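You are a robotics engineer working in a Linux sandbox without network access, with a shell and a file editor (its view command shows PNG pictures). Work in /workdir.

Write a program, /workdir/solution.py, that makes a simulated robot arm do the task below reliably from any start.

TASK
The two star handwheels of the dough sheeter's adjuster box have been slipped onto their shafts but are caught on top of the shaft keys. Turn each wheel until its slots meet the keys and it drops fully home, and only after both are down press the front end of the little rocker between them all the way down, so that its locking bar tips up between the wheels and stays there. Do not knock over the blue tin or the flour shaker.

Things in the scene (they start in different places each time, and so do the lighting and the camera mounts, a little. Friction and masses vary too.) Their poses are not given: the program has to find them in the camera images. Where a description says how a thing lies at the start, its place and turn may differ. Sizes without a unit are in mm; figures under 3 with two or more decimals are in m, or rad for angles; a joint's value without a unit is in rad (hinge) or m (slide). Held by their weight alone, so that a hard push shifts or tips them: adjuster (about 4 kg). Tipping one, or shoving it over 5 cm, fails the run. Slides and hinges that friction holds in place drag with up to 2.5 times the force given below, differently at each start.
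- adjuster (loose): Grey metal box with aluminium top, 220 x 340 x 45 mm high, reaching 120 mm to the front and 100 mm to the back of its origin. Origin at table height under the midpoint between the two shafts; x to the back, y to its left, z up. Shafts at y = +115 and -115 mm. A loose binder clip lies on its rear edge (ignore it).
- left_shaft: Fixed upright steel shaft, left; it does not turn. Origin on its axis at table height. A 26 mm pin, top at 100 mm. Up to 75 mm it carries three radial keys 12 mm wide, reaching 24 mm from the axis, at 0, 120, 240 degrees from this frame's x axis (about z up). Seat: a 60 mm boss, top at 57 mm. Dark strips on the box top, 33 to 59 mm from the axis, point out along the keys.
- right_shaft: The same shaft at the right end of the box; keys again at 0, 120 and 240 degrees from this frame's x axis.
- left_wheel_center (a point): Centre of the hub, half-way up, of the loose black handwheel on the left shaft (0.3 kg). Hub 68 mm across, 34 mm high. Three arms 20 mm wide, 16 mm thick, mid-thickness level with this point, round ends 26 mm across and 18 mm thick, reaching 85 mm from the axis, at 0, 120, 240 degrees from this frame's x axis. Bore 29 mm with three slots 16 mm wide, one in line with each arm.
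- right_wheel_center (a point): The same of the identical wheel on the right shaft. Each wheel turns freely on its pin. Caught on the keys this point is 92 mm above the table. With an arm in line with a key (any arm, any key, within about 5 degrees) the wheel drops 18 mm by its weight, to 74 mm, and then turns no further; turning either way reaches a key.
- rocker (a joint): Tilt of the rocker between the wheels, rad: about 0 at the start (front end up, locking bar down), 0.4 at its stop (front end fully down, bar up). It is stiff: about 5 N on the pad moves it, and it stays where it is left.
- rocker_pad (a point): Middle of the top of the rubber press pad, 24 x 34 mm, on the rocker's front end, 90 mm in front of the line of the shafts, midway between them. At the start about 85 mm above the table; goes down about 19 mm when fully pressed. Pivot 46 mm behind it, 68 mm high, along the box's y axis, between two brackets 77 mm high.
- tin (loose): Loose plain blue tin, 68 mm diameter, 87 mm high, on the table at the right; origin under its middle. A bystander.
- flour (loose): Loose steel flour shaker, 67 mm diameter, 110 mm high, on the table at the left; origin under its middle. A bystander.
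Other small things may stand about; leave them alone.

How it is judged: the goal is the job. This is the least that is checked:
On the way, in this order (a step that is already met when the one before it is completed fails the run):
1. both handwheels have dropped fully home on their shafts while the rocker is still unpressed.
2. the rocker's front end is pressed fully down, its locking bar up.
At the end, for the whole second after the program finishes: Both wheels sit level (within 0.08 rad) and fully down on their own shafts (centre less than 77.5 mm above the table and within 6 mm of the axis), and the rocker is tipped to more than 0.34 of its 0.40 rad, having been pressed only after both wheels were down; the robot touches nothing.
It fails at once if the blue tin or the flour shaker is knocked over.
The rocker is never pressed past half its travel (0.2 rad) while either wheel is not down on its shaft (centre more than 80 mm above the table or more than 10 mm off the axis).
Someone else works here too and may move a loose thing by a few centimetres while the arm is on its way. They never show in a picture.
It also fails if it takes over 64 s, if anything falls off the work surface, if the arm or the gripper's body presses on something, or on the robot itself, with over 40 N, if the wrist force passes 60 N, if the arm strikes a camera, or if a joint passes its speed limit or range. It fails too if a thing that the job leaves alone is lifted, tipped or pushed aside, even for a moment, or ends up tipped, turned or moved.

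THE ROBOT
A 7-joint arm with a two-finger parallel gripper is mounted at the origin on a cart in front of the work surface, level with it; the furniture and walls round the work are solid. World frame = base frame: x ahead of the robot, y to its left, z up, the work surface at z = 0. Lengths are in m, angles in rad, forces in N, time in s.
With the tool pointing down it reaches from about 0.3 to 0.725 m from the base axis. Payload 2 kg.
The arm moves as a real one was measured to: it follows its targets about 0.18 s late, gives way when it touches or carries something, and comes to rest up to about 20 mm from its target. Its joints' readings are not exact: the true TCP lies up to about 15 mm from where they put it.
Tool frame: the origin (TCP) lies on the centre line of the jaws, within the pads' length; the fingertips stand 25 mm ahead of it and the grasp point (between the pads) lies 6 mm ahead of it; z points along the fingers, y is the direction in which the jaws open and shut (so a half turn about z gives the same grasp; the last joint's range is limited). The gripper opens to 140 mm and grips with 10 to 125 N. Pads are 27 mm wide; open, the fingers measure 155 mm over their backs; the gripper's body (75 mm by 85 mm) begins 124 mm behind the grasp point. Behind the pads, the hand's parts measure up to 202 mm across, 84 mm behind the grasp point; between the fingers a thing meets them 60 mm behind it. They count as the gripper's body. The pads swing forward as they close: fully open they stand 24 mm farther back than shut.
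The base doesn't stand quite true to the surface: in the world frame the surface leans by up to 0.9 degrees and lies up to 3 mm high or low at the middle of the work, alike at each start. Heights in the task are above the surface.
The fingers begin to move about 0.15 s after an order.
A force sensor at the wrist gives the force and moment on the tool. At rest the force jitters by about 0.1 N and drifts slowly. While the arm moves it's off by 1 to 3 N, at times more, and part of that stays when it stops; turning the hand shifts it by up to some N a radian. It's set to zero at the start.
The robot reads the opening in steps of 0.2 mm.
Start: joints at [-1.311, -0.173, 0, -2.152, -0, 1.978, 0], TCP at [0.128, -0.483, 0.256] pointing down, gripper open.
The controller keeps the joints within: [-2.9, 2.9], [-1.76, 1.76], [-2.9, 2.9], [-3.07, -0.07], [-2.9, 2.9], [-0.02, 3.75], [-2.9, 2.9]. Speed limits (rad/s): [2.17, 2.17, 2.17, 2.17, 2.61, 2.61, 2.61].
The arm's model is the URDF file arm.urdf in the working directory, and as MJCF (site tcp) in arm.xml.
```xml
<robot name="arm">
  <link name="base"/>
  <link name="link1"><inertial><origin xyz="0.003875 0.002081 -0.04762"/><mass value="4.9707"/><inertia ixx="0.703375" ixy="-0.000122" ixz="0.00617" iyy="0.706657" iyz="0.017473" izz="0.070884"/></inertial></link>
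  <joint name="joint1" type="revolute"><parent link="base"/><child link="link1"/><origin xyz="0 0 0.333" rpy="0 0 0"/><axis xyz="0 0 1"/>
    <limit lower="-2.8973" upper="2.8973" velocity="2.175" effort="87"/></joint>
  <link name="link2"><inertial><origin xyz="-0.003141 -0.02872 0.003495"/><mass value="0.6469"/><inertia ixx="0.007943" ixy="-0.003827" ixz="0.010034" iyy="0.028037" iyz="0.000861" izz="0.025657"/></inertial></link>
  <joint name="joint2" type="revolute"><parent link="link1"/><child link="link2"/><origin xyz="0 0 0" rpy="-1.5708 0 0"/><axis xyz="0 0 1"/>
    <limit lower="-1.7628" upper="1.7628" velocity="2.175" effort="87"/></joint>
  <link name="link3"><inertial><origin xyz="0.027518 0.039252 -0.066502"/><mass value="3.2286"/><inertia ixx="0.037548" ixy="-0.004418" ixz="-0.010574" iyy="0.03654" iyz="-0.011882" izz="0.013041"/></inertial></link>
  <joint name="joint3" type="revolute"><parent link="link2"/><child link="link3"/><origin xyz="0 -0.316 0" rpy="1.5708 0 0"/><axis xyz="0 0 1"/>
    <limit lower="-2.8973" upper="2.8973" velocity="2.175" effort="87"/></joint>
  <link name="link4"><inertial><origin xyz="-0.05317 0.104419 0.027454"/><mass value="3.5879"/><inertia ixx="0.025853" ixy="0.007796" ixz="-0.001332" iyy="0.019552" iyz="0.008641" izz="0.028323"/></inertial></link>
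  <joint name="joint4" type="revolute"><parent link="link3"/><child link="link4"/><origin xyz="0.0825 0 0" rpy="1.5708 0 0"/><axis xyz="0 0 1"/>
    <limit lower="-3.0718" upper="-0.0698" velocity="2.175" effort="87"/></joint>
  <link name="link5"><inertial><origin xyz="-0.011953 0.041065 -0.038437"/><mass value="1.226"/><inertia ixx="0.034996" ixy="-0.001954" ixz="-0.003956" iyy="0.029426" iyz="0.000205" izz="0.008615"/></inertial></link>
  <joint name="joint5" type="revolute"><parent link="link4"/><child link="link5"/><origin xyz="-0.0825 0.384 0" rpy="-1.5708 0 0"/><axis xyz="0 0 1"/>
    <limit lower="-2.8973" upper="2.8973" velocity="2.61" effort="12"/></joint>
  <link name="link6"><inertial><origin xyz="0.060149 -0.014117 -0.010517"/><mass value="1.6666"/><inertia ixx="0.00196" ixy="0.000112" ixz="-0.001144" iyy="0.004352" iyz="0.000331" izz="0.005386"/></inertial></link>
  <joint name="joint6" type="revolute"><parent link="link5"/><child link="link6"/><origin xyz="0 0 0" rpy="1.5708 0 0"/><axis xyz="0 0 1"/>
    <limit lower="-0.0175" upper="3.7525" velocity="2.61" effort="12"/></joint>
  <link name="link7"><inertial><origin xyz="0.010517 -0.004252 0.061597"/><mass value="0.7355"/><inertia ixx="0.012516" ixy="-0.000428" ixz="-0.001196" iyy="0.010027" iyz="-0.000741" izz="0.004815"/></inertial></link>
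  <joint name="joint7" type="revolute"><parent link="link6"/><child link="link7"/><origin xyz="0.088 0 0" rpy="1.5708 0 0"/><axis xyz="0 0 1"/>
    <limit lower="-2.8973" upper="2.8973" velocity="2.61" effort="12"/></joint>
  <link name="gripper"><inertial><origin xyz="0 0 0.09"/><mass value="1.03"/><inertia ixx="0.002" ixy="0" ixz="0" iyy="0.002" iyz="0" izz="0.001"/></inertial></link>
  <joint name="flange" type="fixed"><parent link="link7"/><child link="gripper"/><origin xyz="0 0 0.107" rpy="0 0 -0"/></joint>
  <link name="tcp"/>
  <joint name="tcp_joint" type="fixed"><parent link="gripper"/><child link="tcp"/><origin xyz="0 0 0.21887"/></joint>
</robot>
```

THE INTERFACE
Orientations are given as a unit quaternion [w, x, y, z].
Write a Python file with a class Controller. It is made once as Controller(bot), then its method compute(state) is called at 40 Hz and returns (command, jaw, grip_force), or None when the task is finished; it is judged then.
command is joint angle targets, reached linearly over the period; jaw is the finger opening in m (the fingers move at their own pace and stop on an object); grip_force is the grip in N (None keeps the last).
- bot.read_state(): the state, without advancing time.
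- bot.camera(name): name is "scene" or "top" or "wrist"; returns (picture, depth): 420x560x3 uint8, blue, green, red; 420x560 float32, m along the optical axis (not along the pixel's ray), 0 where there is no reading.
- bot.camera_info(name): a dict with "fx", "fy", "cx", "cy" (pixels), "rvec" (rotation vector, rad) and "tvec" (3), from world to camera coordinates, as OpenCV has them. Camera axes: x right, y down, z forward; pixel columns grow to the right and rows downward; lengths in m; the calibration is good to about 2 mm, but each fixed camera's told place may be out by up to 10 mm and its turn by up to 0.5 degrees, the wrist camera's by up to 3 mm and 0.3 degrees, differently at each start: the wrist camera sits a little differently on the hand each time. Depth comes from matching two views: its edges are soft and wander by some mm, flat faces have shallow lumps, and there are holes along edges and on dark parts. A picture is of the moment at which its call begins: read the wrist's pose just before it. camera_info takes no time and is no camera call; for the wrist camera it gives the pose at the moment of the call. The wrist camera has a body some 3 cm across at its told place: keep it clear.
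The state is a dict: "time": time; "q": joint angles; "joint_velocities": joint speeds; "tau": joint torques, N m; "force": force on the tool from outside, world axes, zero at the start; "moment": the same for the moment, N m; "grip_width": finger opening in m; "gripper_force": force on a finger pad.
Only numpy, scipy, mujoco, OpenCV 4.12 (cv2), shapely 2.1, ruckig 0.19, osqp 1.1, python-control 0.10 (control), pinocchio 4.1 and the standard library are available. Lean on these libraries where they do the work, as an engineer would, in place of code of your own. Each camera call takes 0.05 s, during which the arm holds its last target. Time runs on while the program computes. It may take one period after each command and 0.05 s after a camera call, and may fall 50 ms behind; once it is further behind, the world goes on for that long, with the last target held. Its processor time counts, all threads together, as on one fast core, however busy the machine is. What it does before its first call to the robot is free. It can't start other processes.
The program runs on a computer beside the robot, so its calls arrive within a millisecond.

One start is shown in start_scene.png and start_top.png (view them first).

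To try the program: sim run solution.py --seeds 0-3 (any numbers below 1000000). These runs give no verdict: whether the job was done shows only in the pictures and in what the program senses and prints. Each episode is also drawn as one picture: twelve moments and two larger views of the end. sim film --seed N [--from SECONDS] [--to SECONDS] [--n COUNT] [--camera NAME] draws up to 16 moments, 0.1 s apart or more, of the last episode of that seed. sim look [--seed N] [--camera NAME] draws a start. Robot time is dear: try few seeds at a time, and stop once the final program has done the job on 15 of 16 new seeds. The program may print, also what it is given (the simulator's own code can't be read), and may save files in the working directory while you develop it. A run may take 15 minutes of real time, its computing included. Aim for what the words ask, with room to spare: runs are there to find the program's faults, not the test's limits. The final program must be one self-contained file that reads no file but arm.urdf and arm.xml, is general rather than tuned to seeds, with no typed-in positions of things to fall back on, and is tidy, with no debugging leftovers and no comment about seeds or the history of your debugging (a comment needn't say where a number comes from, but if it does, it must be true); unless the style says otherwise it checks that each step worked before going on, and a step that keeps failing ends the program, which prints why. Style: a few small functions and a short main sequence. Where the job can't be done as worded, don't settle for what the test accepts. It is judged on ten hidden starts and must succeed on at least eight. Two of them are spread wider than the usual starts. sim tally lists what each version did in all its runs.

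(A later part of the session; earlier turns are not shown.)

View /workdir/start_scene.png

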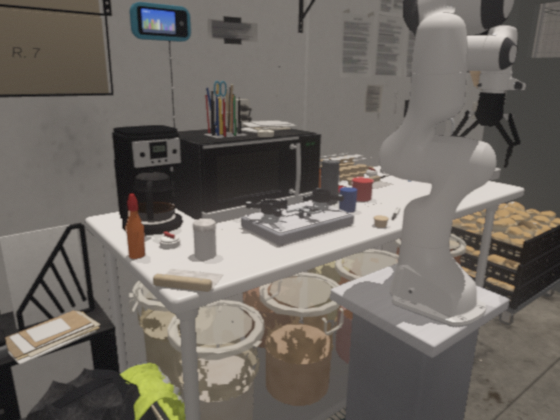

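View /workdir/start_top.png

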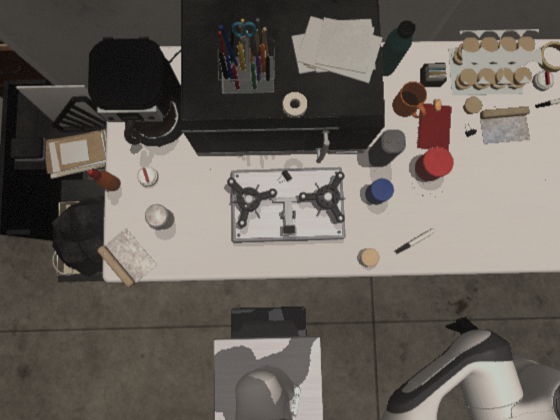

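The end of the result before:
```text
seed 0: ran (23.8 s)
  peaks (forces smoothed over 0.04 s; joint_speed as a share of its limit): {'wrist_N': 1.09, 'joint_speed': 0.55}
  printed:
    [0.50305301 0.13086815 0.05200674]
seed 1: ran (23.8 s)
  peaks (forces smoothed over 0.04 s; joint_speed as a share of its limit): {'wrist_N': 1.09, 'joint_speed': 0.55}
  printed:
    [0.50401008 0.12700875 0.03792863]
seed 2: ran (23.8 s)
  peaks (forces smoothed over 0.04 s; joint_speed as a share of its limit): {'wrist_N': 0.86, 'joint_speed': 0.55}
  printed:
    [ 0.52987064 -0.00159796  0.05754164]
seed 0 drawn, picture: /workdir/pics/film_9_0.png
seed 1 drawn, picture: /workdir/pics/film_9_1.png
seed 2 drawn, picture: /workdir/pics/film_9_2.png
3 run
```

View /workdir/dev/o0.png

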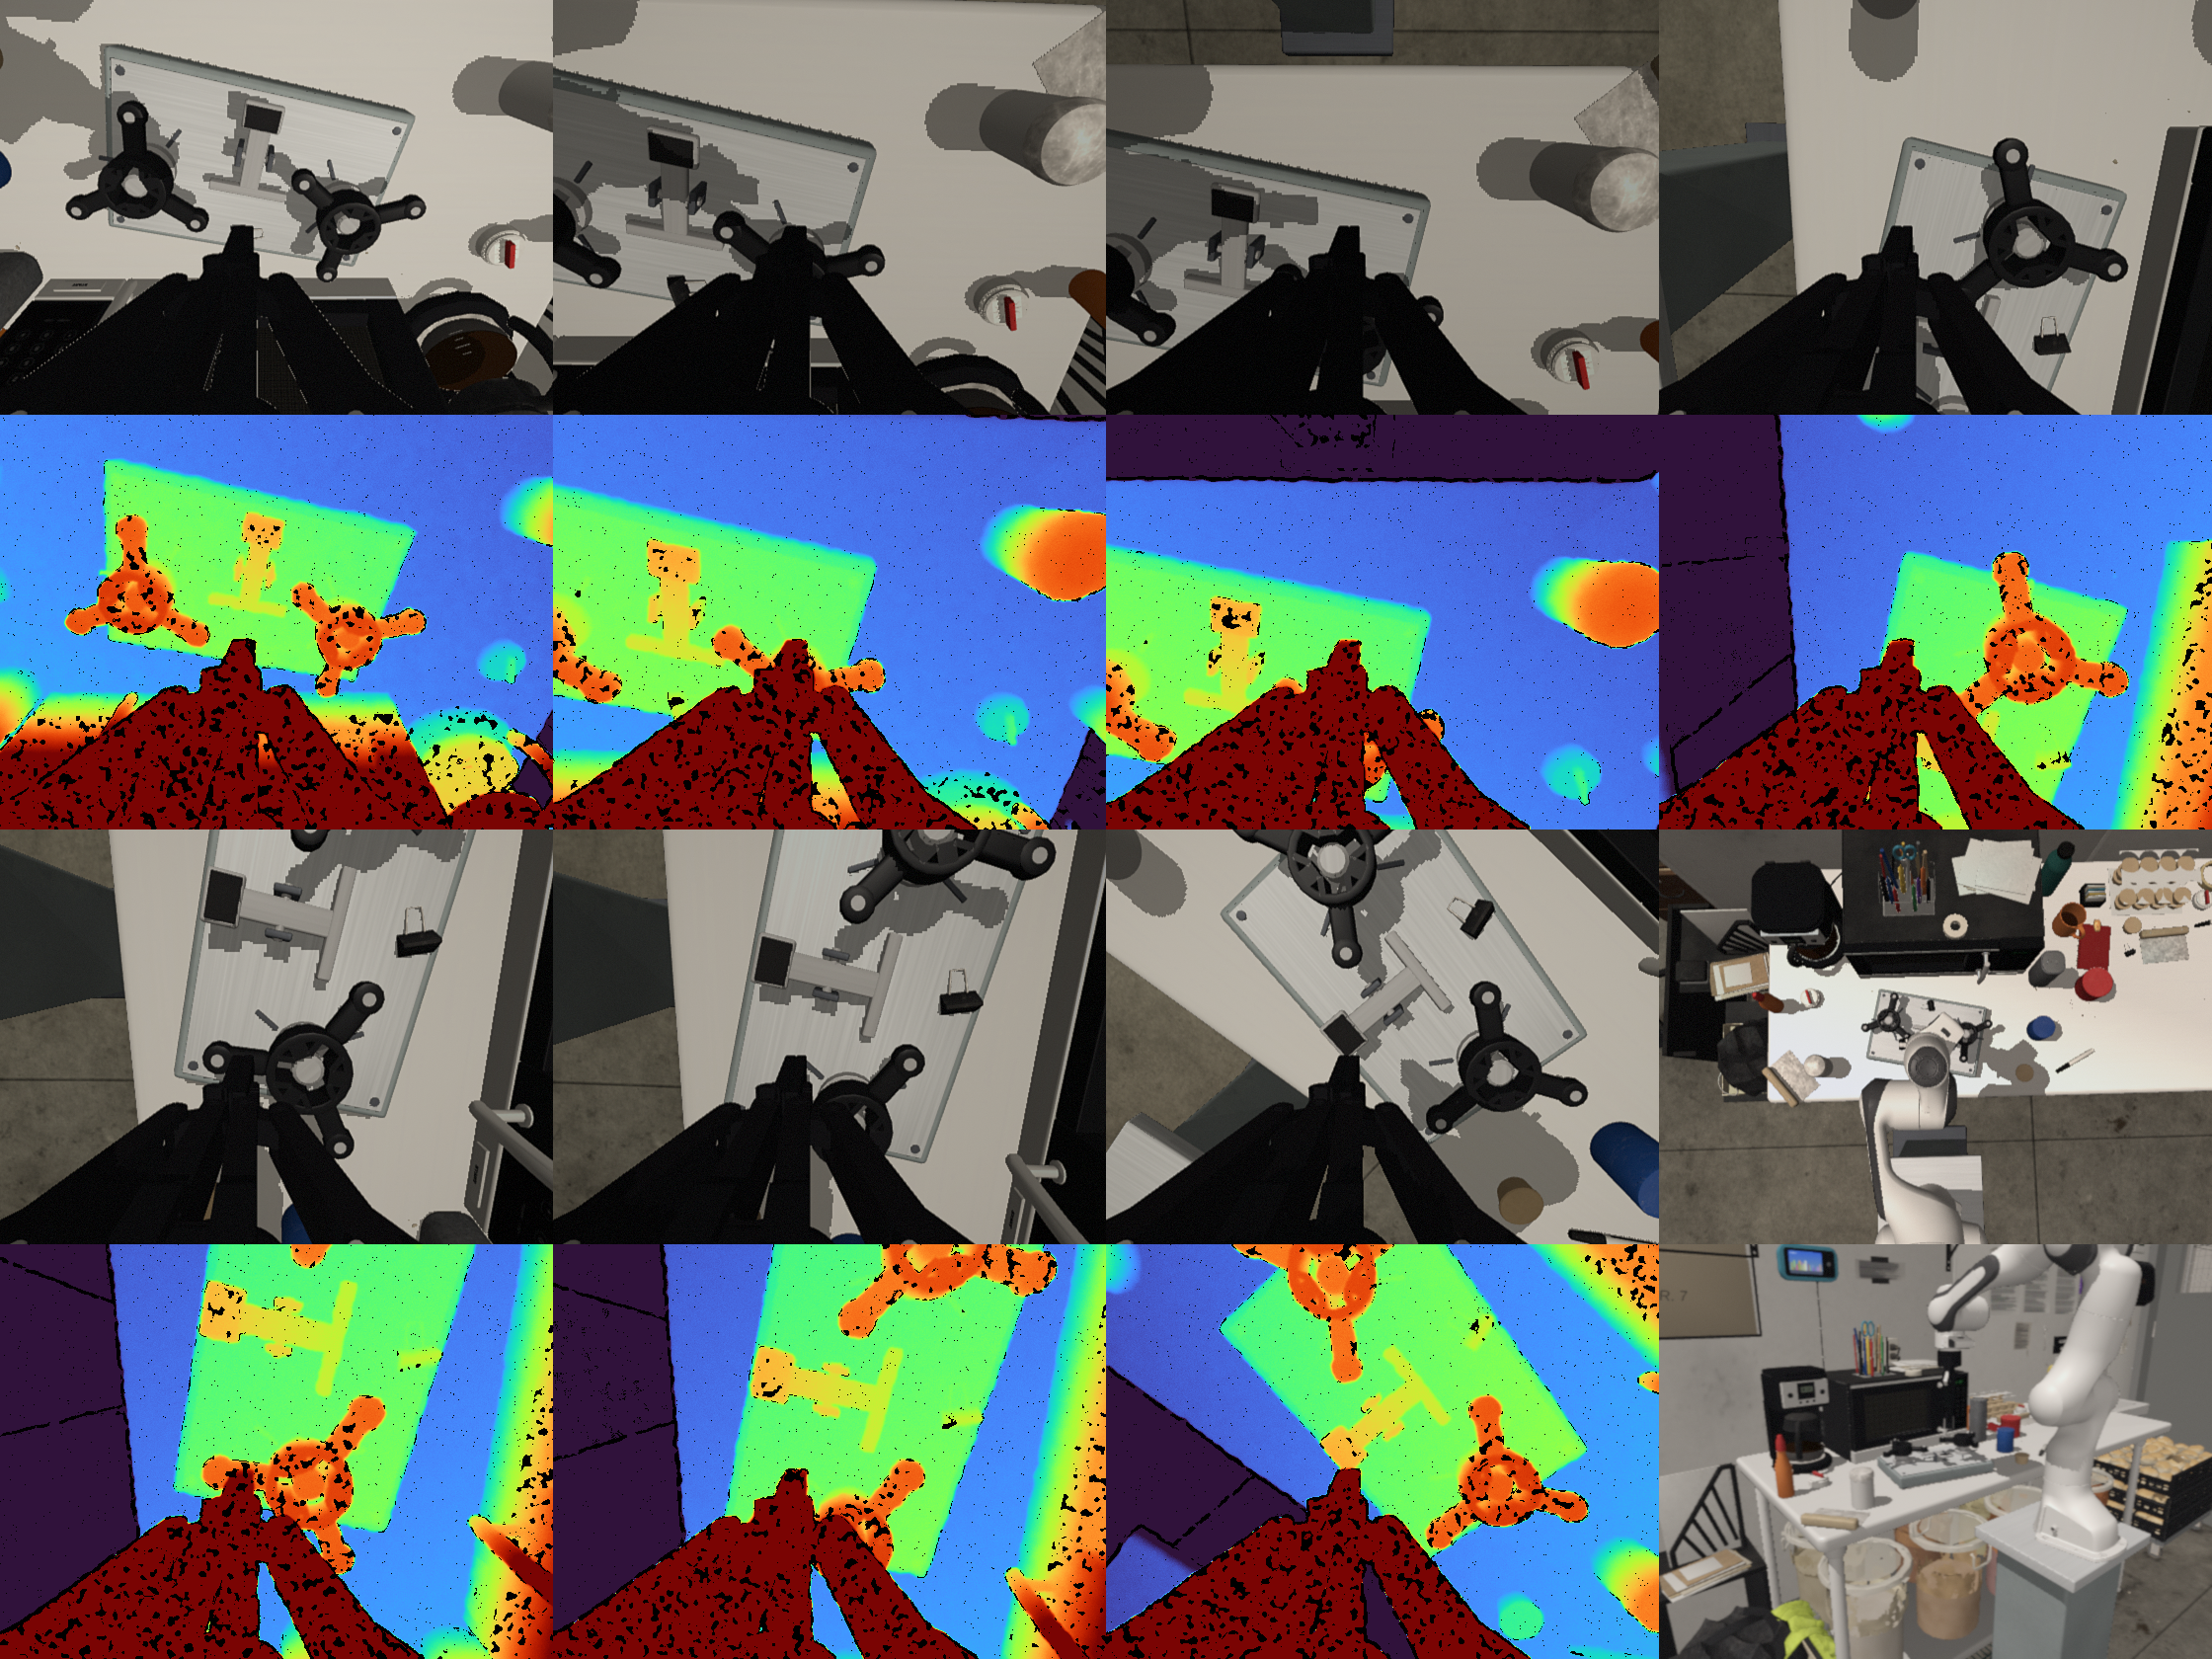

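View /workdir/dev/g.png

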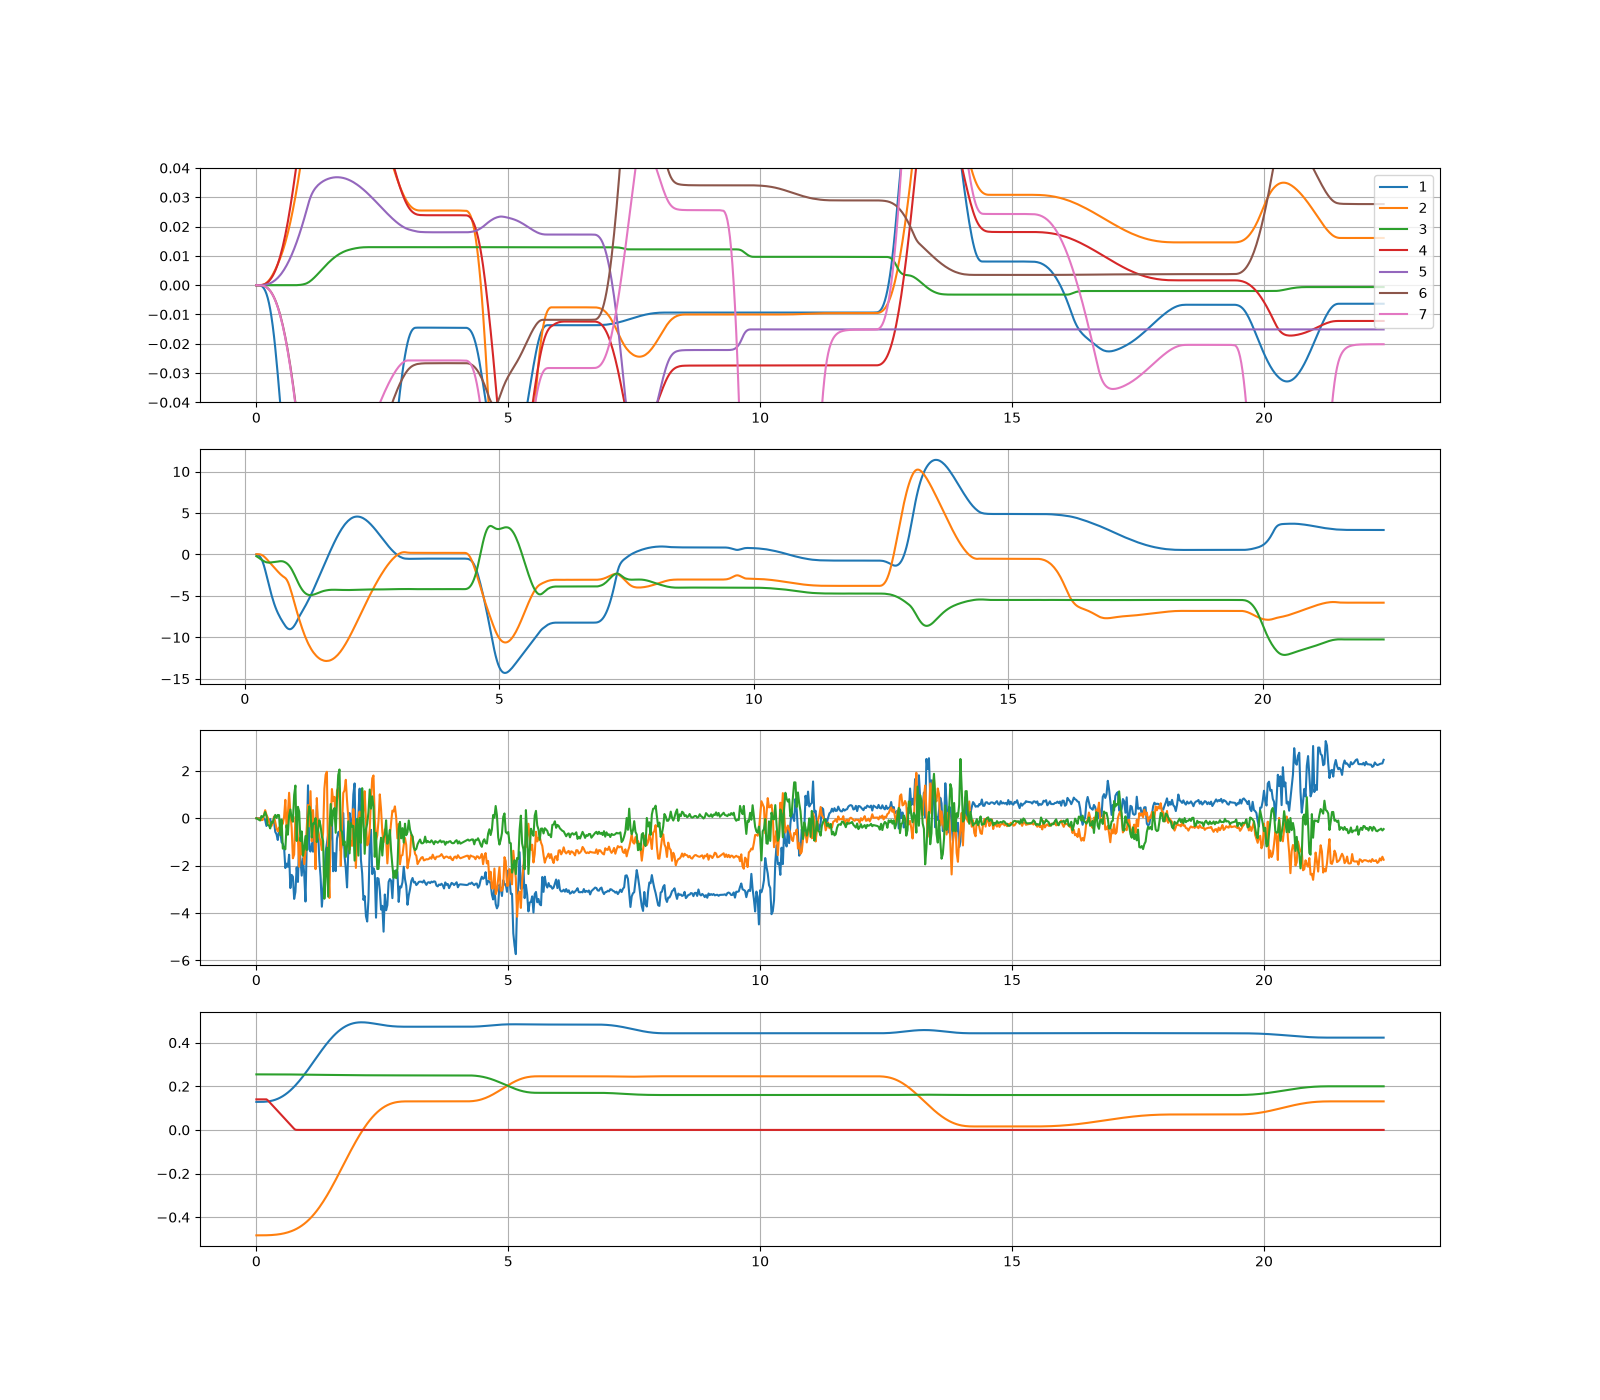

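```bash
cd /workdir; cat > solution.py <<'E'
"""Seat the adjuster's two handwheels on their keys, then press the locking rocker.

The shut fingers serve as one stick: it pushes an arm of each wheel round until the wheel
drops, and then presses the pad. The wrist camera aims every step and checks its result.
Angles are about the world's z axis; heights are above the table.
"""
from collections import deque, namedtuple

import cv2
import mujoco
import numpy as np
import ruckig
from scipy.spatial.transform import Rotation
from shapely import Point, affinity, box, contains_xy, union_all

# The adjuster
BOX_TOP = 0.045
SHAFT_Y = 0.115
PAD_X, PAD_TOP, PAD_TRAVEL = -0.090, 0.085, 0.019
PITCH = 2 * np.pi / 3           # between arms, and between keys
SEATED_BELOW = 0.0775           # wheel centre: 0.092 caught, 0.074 home
LOCKED_ABOVE = 0.36             # rocker tilt: 0.4 at its stop
SIDES = {"left": 1, "right": -1}
BOX_SHAPE = box(-0.120, -0.170, 0.100, 0.170)
PAD_SHAPE = box(-0.012, -0.017, 0.012, 0.017)
ARM_SHAPE = box(0, -0.010, 0.072, 0.010) | Point(0.072, 0).buffer(0.013)
WHEEL_SHAPE = union_all([Point(0, 0).buffer(0.034)]
                        + [affinity.rotate(ARM_SHAPE, a, origin=(0, 0)) for a in (0, 120, 240)])

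# The robot
DT = 0.025
LAG_TICKS = 7
TIP = 0.025                     # fingertips ahead of the TCP
GRIP_FORCE = 40

# The plan
HOVER, PUSH_HEIGHT, PUSH_RADIUS = 0.135, 0.076, 0.066
TOUCH_ANGLE = np.radians(22)    # the fingers meet an arm this far from its centre line
LEAD_ANGLE = np.radians(45)     # and come down this far from it
BUMP_FORCE, TURN_FORCE, PRESS_FORCE = 7.0, 5.0, 24.0
TRIES = 3
LAST_START = 53.0               # no step begins later than this, s

Frame = namedtuple("Frame", "xy yaw")
Wheel = namedtuple("Wheel", "xy angle height")


class Failure(Exception):
    """The job cannot go on."""


def heading(angle):
    return np.array([np.cos(angle), np.sin(angle)])


def place(frame, x, y):
    """World xy of a point given in a frame."""
    return frame.xy + x * heading(frame.yaw) + y * heading(frame.yaw + np.pi / 2)


def wrap(angle, period=2 * np.pi):
    return (angle + period / 2) % period - period / 2


# ---------------------------------------------------------------- seeing

class View:
    """One camera shot as world points, with heights taken from a known flat face."""

    def __init__(self, bot, name):
        info = bot.camera_info(name)
        picture, depth = bot.camera(name)
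        self.grey = cv2.cvtColor(picture, cv2.COLOR_BGR2GRAY).astype(np.float32)
        self.matrix = np.array([[info["fx"], 0, info["cx"]], [0, info["fy"], info["cy"]], [0, 0, 1]])
        self.rvec, self.tvec = np.array(info["rvec"], float), np.array(info["tvec"], float)
        self.rows, self.cols = np.nonzero(depth)
        rays = np.c_[self.cols, self.rows, np.ones(len(self.rows))] @ np.linalg.inv(self.matrix).T
        points = (rays * depth[self.rows, self.cols, None] - self.tvec) @ cv2.Rodrigues(self.rvec)[0]
        self.xy, self.z = points[:, :2], points[:, 2]
        self.plane = self.height = None

    def local(self, frame):
        """The points' x and y in a frame."""
        offset = self.xy - frame.xy
        return offset @ heading(frame.yaw), offset @ heading(frame.yaw + np.pi / 2)

    def level(self, face_height, region=True):
        """Fit a plane to the flat face that fills most of a region, and measure heights from it."""
        chosen = np.flatnonzero(region & (abs(self.z - face_height) < 0.03))[::5]
        if len(chosen) < 200:
            raise Failure("the camera sees no flat face where one should be")
        basis, rise = np.c_[self.xy[chosen], np.ones(len(chosen))], self.z[chosen] - face_height
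        self.plane = np.array([0, 0, np.median(rise)])
        for band in (0.010, 0.006, 0.004, 0.003):
            close = abs(rise - basis @ self.plane) < band
            self.plane = np.linalg.lstsq(basis[close], rise[close], rcond=None)[0]
        self.height = self.z - self.xy @ self.plane[:2] - self.plane[2]
        return self

    def point(self, xy, height):
        """World point(s) at a height over xy."""
        return np.concatenate([xy, (xy @ self.plane[:2] + self.plane[2] + height)[..., None]], axis=-1)

    def match(self, shape, low, near, reach, angles, cell=0.002):
        """Best frame for an outline that stands higher than `low`, and its score (1 is perfect)."""
        rim = shape.buffer(5 * cell)
        half = int(shape.hausdorff_distance(Point(0, 0)) / cell) + 6
        y, x = np.mgrid[-half:half + 1, -half:half + 1] * cell
        template = (2.0 * contains_xy(shape, x, y) - contains_xy(rim, x, y)).astype(np.float32)
        steps = int(reach / cell)
        size = 2 * (half + steps) + 1
        index = np.rint((self.xy - near) / cell).astype(int) + half + steps
        keep = ((index >= 0) & (index < size)).all(axis=1) & (self.height < 0.12)
        votes = np.bincount(index[keep] @ [1, size], np.sign(self.height[keep] - low), size * size)
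        grid = np.sign(votes).reshape(size, size).astype(np.float32)
        fits = []
        for angle in angles:
            turn = cv2.getRotationMatrix2D((half, half), -np.degrees(angle), 1)
            scores = cv2.matchTemplate(grid, cv2.warpAffine(template, turn, template.shape), cv2.TM_CCORR)
            _, score, _, where = cv2.minMaxLoc(scores)
            fits.append((score, angle, where))
        score, angle, where = max(fits)
        return Frame(near + (np.array(where) - steps) * cell, angle), score / abs(template).sum()


def find_box(view):
    """Rough frame of the adjuster, searched for all over the table within the arm's reach."""
    view.level(0.0)
    frame, score = view.match(BOX_SHAPE, 0.025, np.array([0.5, 0.0]), 0.45,
                              np.radians(np.arange(-60, 61, 3)), cell=0.005)
    if score < 0.6:
        raise Failure(f"the adjuster is not in the top picture (match {score:.2f})")
    return frame


def wrist_view(bot, frame):
    view = View(bot, "wrist")
    return view.level(BOX_TOP, contains_xy(BOX_SHAPE, *view.local(frame)))


def find_wheel(view, near):
    """The wheel near a place, or None."""
    frame, score = view.match(WHEEL_SHAPE, 0.066, near, 0.07, np.radians(np.arange(0, 120, 2)))
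    tops = []
    for k in range(3):
        x, y = view.local(Frame(frame.xy, frame.yaw + k * PITCH))
        tops.extend(view.height[(abs(x - 0.060) < 0.018) & (abs(y) < 0.005) & (abs(view.height - 0.09) < 0.03)])
    if score < 0.35 or len(tops) < 50:
        return None
    return Wheel(frame.xy, frame.yaw, np.median(tops) - 0.008)


def find_keys(view, hub):
    """Angle of a shaft's keys, from the three dark strips on the box top."""
    angles = np.radians(np.arange(360))
    along, across = heading(angles).T[:, None], heading(angles + np.pi / 2).T[:, None]
    centre_line = hub + np.linspace(0.036, 0.057, 12)[:, None] * along
    raised = np.zeros_like(view.grey)
    raised[view.rows, view.cols] = view.height > BOX_TOP + 0.015
    picture = np.where(cv2.dilate(raised, np.ones((3, 3))) > 0, np.nan, view.grey)
    shades = []
    for offset in (0, -0.005, 0.005):
        points = view.point(centre_line + offset * across, BOX_TOP).reshape(-1, 3)
        pixels = cv2.projectPoints(points, view.rvec, view.tvec, view.matrix, None)[0]
        shades.append(cv2.remap(picture, pixels.reshape(360, -1, 2).astype(np.float32), None,
                                cv2.INTER_LINEAR, borderValue=np.nan))
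    contrast = 1 - (shades[0] + 1) / (np.minimum(shades[1], shades[2]) + 1)
    score = np.nansum(np.clip(contrast, 0, 0.5), axis=1).reshape(3, -1).sum(axis=0)
    return angles[np.argmax(score + np.roll(score, 1) + np.roll(score, -1))]


def find_pad(view, frame):
    """Middle of the raised press pad, or None."""
    pad, score = view.match(PAD_SHAPE, PAD_TOP - 0.005, place(frame, PAD_X, 0), 0.04, [frame.yaw])
    return pad.xy if score > 0.4 else None


def rocker_tilt(view, frame):
    """Slope of the rocker's beam, rad."""
    x, y = view.local(frame)
    beam = (abs(x + 0.040) < 0.025) & (abs(y) < 0.006) & (abs(view.height - 0.075) < 0.025)
    if beam.sum() < 50:
        raise Failure("the rocker cannot be seen")
    return np.arctan(np.polyfit(x[beam], view.height[beam], 1)[0])


# ---------------------------------------------------------------- moving

def pointing_down(yaw, tilt=0.0):
    return Rotation.from_euler("xyz", [np.pi, -tilt, yaw]).as_matrix()


def ramp(length, speed, acceleration):
    """Fractions 0..1 of a smooth move, one for each tick."""
    length = max(length, 1e-6)
    request, profile = ruckig.InputParameter(1), ruckig.Trajectory(1)
    request.current_position, request.target_position = [0.0], [length]
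    request.max_velocity, request.max_acceleration = [speed], [acceleration]
    request.max_jerk = [8 * acceleration]
    ruckig.Ruckig(1).calculate(request, profile)
    for time in np.arange(DT, profile.duration + DT, DT):
        yield profile.at_time(min(time, profile.duration))[0][0] / length


class Arm:
    """Fingertip motions, written as generators that yield one joint command a tick."""

    def __init__(self, state):
        self.model = mujoco.MjModel.from_xml_path("arm.xml")
        self.data = mujoco.MjData(self.model)
        self.state = state
        self.goals = deque([np.array(state["q"])] * LAG_TICKS, maxlen=LAG_TICKS)
        self.forces = deque(maxlen=3)
        self.trim = np.zeros(7)

    def sense(self, state):
        self.state = state
        self.forces.append(np.array(state["force"]))

    def pose(self, q):
        """Fingertip position and tool rotation."""
        self.data.qpos[:] = q
        mujoco.mj_kinematics(self.model, self.data)
        rotation = self.data.site("tcp").xmat.reshape(3, 3).copy()
        return self.data.site("tcp").xpos + TIP * rotation[:, 2], rotation

    def solve(self, tip, rotation):
        """Joint angles for a fingertip pose; joint 3 stays as it is."""
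        q, jacobian = self.goals[-1].copy(), np.zeros((6, 7))
        for _ in range(60):
            at, turned = self.pose(q)
            error = np.r_[tip - at, Rotation.from_matrix(rotation @ turned.T).as_rotvec()]
            if abs(error).max() < 1e-4:
                return q
            mujoco.mj_comPos(self.model, self.data)
            mujoco.mj_jac(self.model, self.data, jacobian[:3], jacobian[3:], at, self.model.body("gripper").id)
            jacobian[:, 2] = 0
            step = np.linalg.lstsq(jacobian, error, rcond=1e-3)[0]
            q = np.clip(q + step / max(1, abs(step).max() / 0.3), *(self.model.jnt_range + [0.1, -0.1]).T)
        raise Failure(f"the point {tip.round(3)} is out of reach")

    def track(self, goal):
        """Command for a joint goal; feedback takes out the error left by friction and sag."""
        error = self.goals[0] - self.state["q"]
        self.goals.append(goal)
        self.trim = np.clip(self.trim + 4.0 * DT * error, -0.08, 0.08)
        return goal + self.trim + 0.8 * error

    def settle(self, tolerance=0.002):
        target = self.pose(self.goals[-1])[0]
        for tick in range(40):
            yield self.track(self.goals[-1])
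            if tick > LAG_TICKS and np.linalg.norm(self.pose(self.state["q"])[0] - target) < tolerance:
                return

    def travel(self, tip, rotation):
        """Free move in joint space."""
        start, end = self.goals[-1], self.solve(tip, rotation)
        weighted = abs(end - start) * [1, 1, 1, 1, 0.7, 0.7, 0.55]
        for s in ramp(weighted.max(), 0.85, 1.8):
            yield self.track(start + s * (end - start))
        yield from self.settle()

    def follow(self, path, length, speed, force_limit=np.inf):
        """Move the fingertips along path(0..1). Stops and returns True if they meet force_limit."""
        rotation, unloaded = self.pose(self.goals[-1])[1], np.mean(self.forces, axis=0)
        for s in [*ramp(length, speed, 0.5), *[1.0] * LAG_TICKS]:
            if np.linalg.norm(np.mean(self.forces, axis=0) - unloaded) > force_limit:
                self.goals.extend([self.solve(self.pose(self.state["q"])[0], rotation)] * LAG_TICKS)
                return True
            yield self.track(self.solve(path(s), rotation))
        return False

    def line(self, end, speed, force_limit=np.inf):
        start = self.pose(self.goals[-1])[0]
        return (yield from self.follow(lambda s: start + s * (end - start), np.linalg.norm(end - start),
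                                       speed, force_limit))

    def lift(self, view):
        yield from self.line(view.point(self.pose(self.goals[-1])[0][:2], HOVER), 0.15)


# ---------------------------------------------------------------- the job

def survey(bot, arm, frame):
    """Look at the whole adjuster; returns its frame, its wheels and the rocker's tilt."""
    for _ in range(TRIES):
        yield from arm.travel(np.r_[place(frame, -0.03, 0), 0.23], pointing_down(frame.yaw, 0.3))
        view = wrist_view(bot, frame)
        wheels = {name: find_wheel(view, place(frame, 0, side * SHAFT_Y)) for name, side in SIDES.items()}
        if all(wheels.values()):
            span = wheels["left"].xy - wheels["right"].xy
            if abs(np.linalg.norm(span) - 2 * SHAFT_Y) < 0.012:
                frame = Frame(wheels["right"].xy + span / 2, np.arctan2(-span[0], span[1]))
                return frame, wheels, rocker_tilt(view, frame)
        x, y = view.local(frame)
        frame, _ = view.match(BOX_SHAPE, 0.025, frame.xy, 0.12, frame.yaw + np.radians(np.arange(-21, 22, 3)), 0.005)
    raise Failure("the wrist camera does not find both wheels on their shafts")


def plan_push(wheel, keys, free_side, overshoot):
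    """Start and end angle of the fingers: of all arms and both ways round, the arc nearest free_side."""
    arcs = []
    for way in (1, -1):
        turn = (way * (keys - wheel.angle)) % PITCH + overshoot
        for k in range(3):
            start = wrap(wheel.angle + k * PITCH - way * LEAD_ANGLE - free_side)
            arcs.append(np.array([start, start + way * (LEAD_ANGLE - TOUCH_ANGLE + turn)]))
    return free_side + min(arcs, key=lambda arc: abs(arc).max() + 0.3 * np.ptp(arc))


def turn_wheel(bot, arm, frame, name, attempt):
    """Push one wheel round until its keys stop it."""
    side = SIDES[name]
    yield from arm.travel(np.r_[place(frame, -0.045, side * (SHAFT_Y + 0.06)), HOVER + 0.02],
                          pointing_down(frame.yaw + side * np.pi / 2))
    view = wrist_view(bot, frame)
    wheel = find_wheel(view, place(frame, 0, side * SHAFT_Y))
    if wheel is None:
        print(f"the {name} wheel is not where it was")
        return
    start, end = plan_push(wheel, find_keys(view, wheel.xy), frame.yaw + np.pi - side * np.radians(30),
                           overshoot=np.radians(15 + 25 * attempt))

    def on_circle(angle, height=PUSH_HEIGHT):
        return view.point(wheel.xy + PUSH_RADIUS * heading(angle), height)

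    def arc(first, last, speed, force_limit=np.inf):
        return arm.follow(lambda s: on_circle(first + s * (last - first)), PUSH_RADIUS * abs(last - first),
                          speed, force_limit)

    yield from arm.line(on_circle(start, HOVER), 0.15)
    yield from arm.settle()
    if (yield from arm.line(on_circle(start), 0.06, BUMP_FORCE)):
        print(f"the fingers met something on their way down to the {name} wheel")
    else:
        yield from arc(start, end, 0.035, TURN_FORCE)
        x, y = arm.pose(arm.goals[-1])[0][:2] - wheel.xy
        yield from arm.line(on_circle(np.arctan2(y, x) - np.sign(end - start) * 0.2), 0.06)
    yield from arm.lift(view)


def press_rocker(bot, arm, frame):
    """Press the pad down until the rocker is on its stop."""
    yield from arm.travel(np.r_[place(frame, PAD_X, -0.05), HOVER + 0.01], pointing_down(frame.yaw - np.pi / 2))
    view = wrist_view(bot, frame)
    pad = find_pad(view, frame)
    if pad is None:
        print("the pad is not where it was")
        return
    spot = pad - 0.004 * heading(frame.yaw)     # the pad swings forward as it goes down
    yield from arm.line(view.point(spot, PAD_TOP + 0.03), 0.12)
    yield from arm.settle()
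    yield from arm.line(view.point(spot, PAD_TOP - PAD_TRAVEL - 0.018), 0.025, PRESS_FORCE)
    yield from arm.lift(view)


def job(bot, arm):
    frame = find_box(View(bot, "top"))
    tries = dict.fromkeys([*SIDES, "rocker"], 0)
    while True:
        frame, wheels, tilt = yield from survey(bot, arm, frame)
        print(f"{arm.state['time']:4.1f} s: rocker at {tilt:.2f} rad,",
              ", ".join(f"{name} wheel at {1000 * wheel.height:.0f} mm" for name, wheel in wheels.items()))
        to_do = [name for name, wheel in wheels.items() if wheel.height > SEATED_BELOW]
        if not to_do and tilt > LOCKED_ABOVE:
            print("done: both wheels are home and the rocker is locked")
            return
        step = to_do[0] if to_do else "rocker"
        if tries[step] == TRIES or arm.state["time"] > LAST_START:
            raise Failure(f"'{step}' is not down after {tries[step]} tries and {arm.state['time']:.0f} s")
        if to_do:
            yield from turn_wheel(bot, arm, frame, step, tries[step])
        else:
            yield from press_rocker(bot, arm, frame)
        tries[step] += 1


class Controller:
    def __init__(self, bot):
        self.arm = Arm(bot.read_state())
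        self.steps = job(bot, self.arm)

    def compute(self, state):
        self.arm.sense(state)
        try:
            command = next(self.steps, None)
        except Failure as reason:
            print("giving up:", reason)
            return None
        return None if command is None else (command, 0.0, GRIP_FORCE)
E
cat > dev/off.py <<'E'
import sys,pickle,glob,time;sys.path.insert(0,'.')
from solution import *
import solution as S
np.set_printoptions(precision=4,suppress=True)
class B:
    def __init__(s,i,im,D):s.i,s.im,s.D=i,im,D
    def camera_info(s,n):return s.i
    def camera(s,n):return s.im,s.D
om=View.match
def m(s,*a,**k):
    t=time.time();r=om(s,*a,**k);print('   [score %.2f %.0fms]'%(r[1],(time.time()-t)*1e3),end='');return r
View.match=m
if __name__=='__main__':
  for f in sorted(glob.glob('dev/d_*.pkl')): print(find_box(View(B(*pickle.load(open(f,'rb'))['top']),'')))
  for f in sorted(glob.glob('dev/p_*.pkl')):
    log,pics=pickle.load(open(f,'rb'));fr=find_box(View(B(*pics[0][2:]),''));print('\n',fr)
    for j in (1,5,6,7,8):
        v=wrist_view(B(*pics[j][2:]),fr);print(j,v.plane);W=[]
        for sd in (1,-1):
            w=find_wheel(v,place(fr,0,sd*.115));W.append(w)
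            print(sd,w and (w.xy,round(np.degrees(w.angle)),round(w.height,4),round(np.degrees(find_keys(v,w.xy)))))
        if j==1:
            sp=W[0].xy-W[1].xy;fr=Frame(W[1].xy+sp/2,np.arctan2(-sp[0],sp[1]));print(fr,np.linalg.norm(sp),rocker_tilt(v,fr))
            x,y=v.local(fr);print([ (round(a*1e3),round(1e3*np.median(v.height[(abs(x-a)<.002)&(abs(y)<.005)]),1)) for a in np.arange(-.1,.02,.005) if ((abs(x-a)<.002)&(abs(y)<.005)).any()])
        print(find_pad(v,fr),place(fr,PAD_X,0))
    v=View(B(*pics[1][2:]),'');a=Arm(pics[1][1]);p,R=a.pose(pics[1][1]['q']);L=(np.c_[v.xy,v.z]-p)@R
    for z in np.arange(.01,-.11,-.01):
        k=(abs(L[:,2]-z)<.005)&(abs(L[:,0])<.025)&(abs(L[:,1])<.1)
        if k.sum()>5:print(round(z,3),k.sum(),np.percentile(L[k,1],[2,98]),np.median(L[k,0]).round(4))
E
python dev/off.py
```

```text
   [score 0.89 94ms]Frame(xy=array([ 0.545, -0.005]), yaw=np.float64(-0.20943951023931956))
   [score 0.90 87ms]Frame(xy=array([0.515, 0.11 ]), yaw=np.float64(0.0))
   [score 0.88 94ms]Frame(xy=array([0.51, 0.08]), yaw=np.float64(-0.15707963267948966))
   [score 0.89 98ms]Frame(xy=array([0.52, 0.13]), yaw=np.float64(-0.20943951023931956))
   [score 0.90 98ms]Frame(xy=array([0.54, 0.05]), yaw=np.float64(-0.05235987755982989))
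   [score 0.90 69ms]Frame(xy=array([0.505, 0.11 ]), yaw=np.float64(-0.20943951023931956))
   [score 0.89 60ms]
 Frame(xy=array([ 0.545, -0.005]), yaw=np.float64(-0.20943951023931956))
1 [ 0.0202 -0.0174 -0.0046]
   [score 0.57 77ms]1 (array([0.5689, 0.0995]), 106, np.float64(0.0927), 79)
   [score 0.49 80ms]-1 (array([ 0.5191, -0.1235]), 54, np.float64(0.0923), 18)
Frame(xy=array([ 0.544, -0.012]), yaw=np.float64(-0.21982223912972768)) 0.22847184282286787 -0.1719623782264267
[(-100, np.float64(84.4)), (-95, np.float64(360.9)), (-90, np.float64(349.0)), (-85, np.float64(337.6)), (-80, np.float64(327.7)), (-75, np.float64(309.9)), (-70, np.float64(288.7)), (-65, np.float64(273.6)), (-60, np.float64(255.0)), (-55, np.float64(240.1)), (-50, np.float64(222.6)), (-45, np.float64(73.3)), (-40, np.float64(72.2)), (-35, np.float64(71.0)), (-30, np.float64(70.1)), (-25, np.float64(69.3)), (-20, np.float64(68.9)), (-15, np.float64(67.3)), (-10, np.float64(66.4)), (-5, np.float64(65.9)), (0, np.float64(65.5)), (5, np.float64(64.0)), (10, np.float64(59.2)), (15, np.float64(51.2))]
   [score 0.80 10ms][0.4582 0.0076] [0.4562 0.0076]
5 [ 0.0227 -0.0228 -0.0051]
   [score 0.50 81ms]1 (array([0.5691, 0.0982]), 106, np.float64(0.0928), 79)
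   [score 0.11 76ms]-1 None
   [score 0.24 10ms]None [0.4562 0.0076]
6 [ 0.0158 -0.0256 -0.0061]
   [score 0.14 75ms]1 None
   [score 0.46 75ms]-1 (array([ 0.5189, -0.1282]), 52, np.float64(0.093), 20)
   [score 0.69 9ms][0.4542 0.0016] [0.4562 0.0076]
7 [ 0.0181 -0.0243 -0.0062]
   [score 0.41 79ms]1 (array([0.5671, 0.0942]), 106, np.float64(0.0926), 79)
   [score 0.24 74ms]-1 None
   [score 0.72 9ms][0.4542 0.0036] [0.4562 0.0076]
8 [ 0.0196 -0.0262 -0.0055]
   [score 0.54 75ms]1 (array([0.5631, 0.0942]), 104, np.float64(0.0923), 80)
   [score 0.51 77ms]-1 (array([ 0.5169, -0.1282]), 52, np.float64(0.0926), 20)
   [score 0.67 10ms][0.4522 0.0036] [0.4562 0.0076]
0.01 7 [-0.0061  0.0299] -0.0046
0.0 30 [-0.0097  0.019 ] -0.0093
-0.01 71 [-0.0137  0.0066] -0.0106
-0.02 102 [-0.0082  0.0087] -0.0107
-0.03 166 [-0.018   0.0277] -0.0104
-0.04 217 [-0.0137  0.0288] -0.0103
-0.05 245 [-0.0164  0.0254] -0.0103
-0.06 295 [-0.0306  0.0379] -0.0101
-0.07 912 [-0.0293  0.033 ] -0.0094
-0.08 2120 [-0.0311  0.0303] -0.0048
-0.09 1692 [-0.0346  0.0342] -0.0089
-0.1 2412 [-0.0377  0.0361] -0.0087
   [score 0.90 58ms]
 Frame(xy=array([0.515, 0.11 ]), yaw=np.float64(0.0))
1 [ 0.0284 -0.0161 -0.0045]
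   [score 0.53 79ms]1 (array([0.529, 0.205]), 44, np.float64(0.0924), 92)
   [score 0.47 77ms]-1 (array([ 0.523, -0.023]), 100, np.float64(0.0921), 29)
Frame(xy=array([0.526, 0.091]), yaw=np.float64(-0.02630971725292221)) 0.2280789337049786 -0.16369735957465925
[(-100, np.float64(73.3)), (-95, np.float64(85.3)), (-90, np.float64(339.0)), (-85, np.float64(328.2)), (-80, np.float64(330.6)), (-75, np.float64(336.1)), (-70, np.float64(323.4)), (-65, np.float64(76.4)), (-60, np.float64(76.6)), (-55, np.float64(74.5)), (-50, np.float64(73.9)), (-45, np.float64(73.0)), (-40, np.float64(71.6)), (-35, np.float64(70.2)), (-30, np.float64(70.0)), (-25, np.float64(69.6)), (-20, np.float64(68.7)), (-15, np.float64(67.9)), (-10, np.float64(67.2)), (-5, np.float64(67.0)), (0, np.float64(66.0)), (5, np.float64(65.0)), (10, np.float64(58.5)), (15, np.float64(50.8))]
   [score 0.82 11ms][0.438  0.0914] [0.436  0.0934]
5 [ 0.0245 -0.0198 -0.0021]
   [score 0.51 79ms]1 (array([0.525, 0.208]), 46, np.float64(0.0927), 87)
   [score 0.09 77ms]-1 None
   [score 0.26 9ms]None [0.436  0.0934]
6 [ 0.0175 -0.0239 -0.0021]
   [score 0.18 76ms]1 None
   [score 0.55 75ms]-1 (array([ 0.521, -0.026]), 98, np.float64(0.0925), 29)
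   [score 0.78 10ms][0.432  0.0894] [0.436  0.0934]
7 [ 0.0197 -0.0226 -0.0022]
   [score 0.46 77ms]1 (array([0.531, 0.198]), 42, np.float64(0.0922), 82)
   [score 0.44 78ms]-1 (array([ 0.521, -0.024]), 98, np.float64(0.0925), 25)
   [score 0.71 10ms][0.432  0.0914] [0.436  0.0934]
8 [ 0.0219 -0.0193 -0.0021]
   [score 0.53 77ms]1 (array([0.529, 0.206]), 44, np.float64(0.0924), 88)
   [score 0.63 77ms]-1 (array([ 0.521, -0.022]), 98, np.float64(0.0924), 26)
   [score 0.75 11ms][0.432  0.0934] [0.436  0.0934]
0.01 13 [-0.004   0.0348] 0.0039
0.0 34 [-0.0141  0.0251] -0.0091
-0.01 82 [-0.0095  0.0121] -0.0114
-0.02 126 [-0.01    0.0127] -0.0117
-0.03 144 [-0.0099  0.0239] -0.0117
-0.04 225 [-0.0211  0.0476] -0.0114
-0.05 253 [-0.0134  0.0416] -0.0114
-0.06 297 [-0.0314  0.044 ] -0.0113
-0.07 741 [-0.0249  0.0366] -0.0108
-0.08 1898 [-0.028   0.0333] -0.0062
-0.09 1695 [-0.0318  0.0362] -0.01
-0.1 2311 [-0.0348  0.0393] -0.0098
   [score 0.89 59ms]
 Frame(xy=array([0.52, 0.13]), yaw=np.float64(-0.20943951023931956))
1 [ 0.0262 -0.0183 -0.0041]
   [score 0.47 80ms]1 (array([0.5399, 0.2405]), 42, np.float64(0.0924), 82)
   [score 0.42 75ms]-1 (array([0.4981, 0.0155]), 70, np.float64(0.0928), 20)
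Frame(xy=array([0.519, 0.128]), yaw=np.float64(-0.18378909046515965)) 0.22882780367198166 -0.14511280233683166
[(-100, np.float64(364.5)), (-95, np.float64(356.0)), (-90, np.float64(344.8)), (-85, np.float64(335.8)), (-80, np.float64(319.9)), (-75, np.float64(302.8)), (-70, np.float64(284.6)), (-65, np.float64(263.9)), (-60, np.float64(250.1)), (-55, np.float64(231.3)), (-50, np.float64(74.1)), (-45, np.float64(72.5)), (-40, np.float64(71.8)), (-35, np.float64(70.6)), (-30, np.float64(70.2)), (-25, np.float64(69.7)), (-20, np.float64(69.0)), (-15, np.float64(68.6)), (-10, np.float64(67.0)), (-5, np.float64(66.1)), (0, np.float64(66.3)), (5, np.float64(65.2)), (10, np.float64(61.5)), (15, np.float64(54.7))]
   [score 0.82 9ms][0.4325 0.1444] [0.4305 0.1444]
5 [ 0.0203 -0.019  -0.0008]
   [score 0.57 79ms]1 (array([0.538 , 0.2391]), 44, np.float64(0.0929), 77)
   [score 0.10 80ms]-1 None
   [score 0.22 10ms]None [0.4305 0.1444]
6 [ 0.0148 -0.023  -0.0018]
   [score 0.16 80ms]1 None
   [score 0.52 79ms]-1 (array([0.498 , 0.0109]), 68, np.float64(0.0928), 22)
   [score 0.73 9ms][0.4265 0.1404] [0.4305 0.1444]
7 [ 0.0166 -0.022  -0.0016]
   [score 0.25 76ms]1 None
   [score 0.35 77ms]-1 None
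   [score 0.76 10ms][0.4265 0.1404] [0.4305 0.1444]
8 [ 0.0208 -0.0169 -0.0028]
   [score 0.45 77ms]1 (array([0.538 , 0.2371]), 44, np.float64(0.0927), 80)
   [score 0.56 79ms]-1 (array([0.496 , 0.0129]), 70, np.float64(0.0926), 16)
   [score 0.73 13ms][0.4265 0.1404] [0.4305 0.1444]
0.01 13 [-0.0065  0.0127] -0.0054
0.0 37 [-0.0071  0.0181] -0.0098
-0.01 91 [-0.0119  0.0126] -0.0113
-0.02 107 [-0.0127  0.0252] -0.0111
-0.03 181 [-0.0141  0.0067] -0.011
-0.04 184 [-0.0161  0.0275] -0.01
-0.05 255 [-0.0157  0.0364] -0.0106
-0.06 283 [-0.0329  0.0509] -0.0107
-0.07 865 [-0.0281  0.0287] -0.0098
-0.08 1786 [-0.0303  0.0303] -0.0062
-0.09 1655 [-0.0345  0.0332] -0.0091
-0.1 2124 [-0.0354  0.0362] -0.009
```

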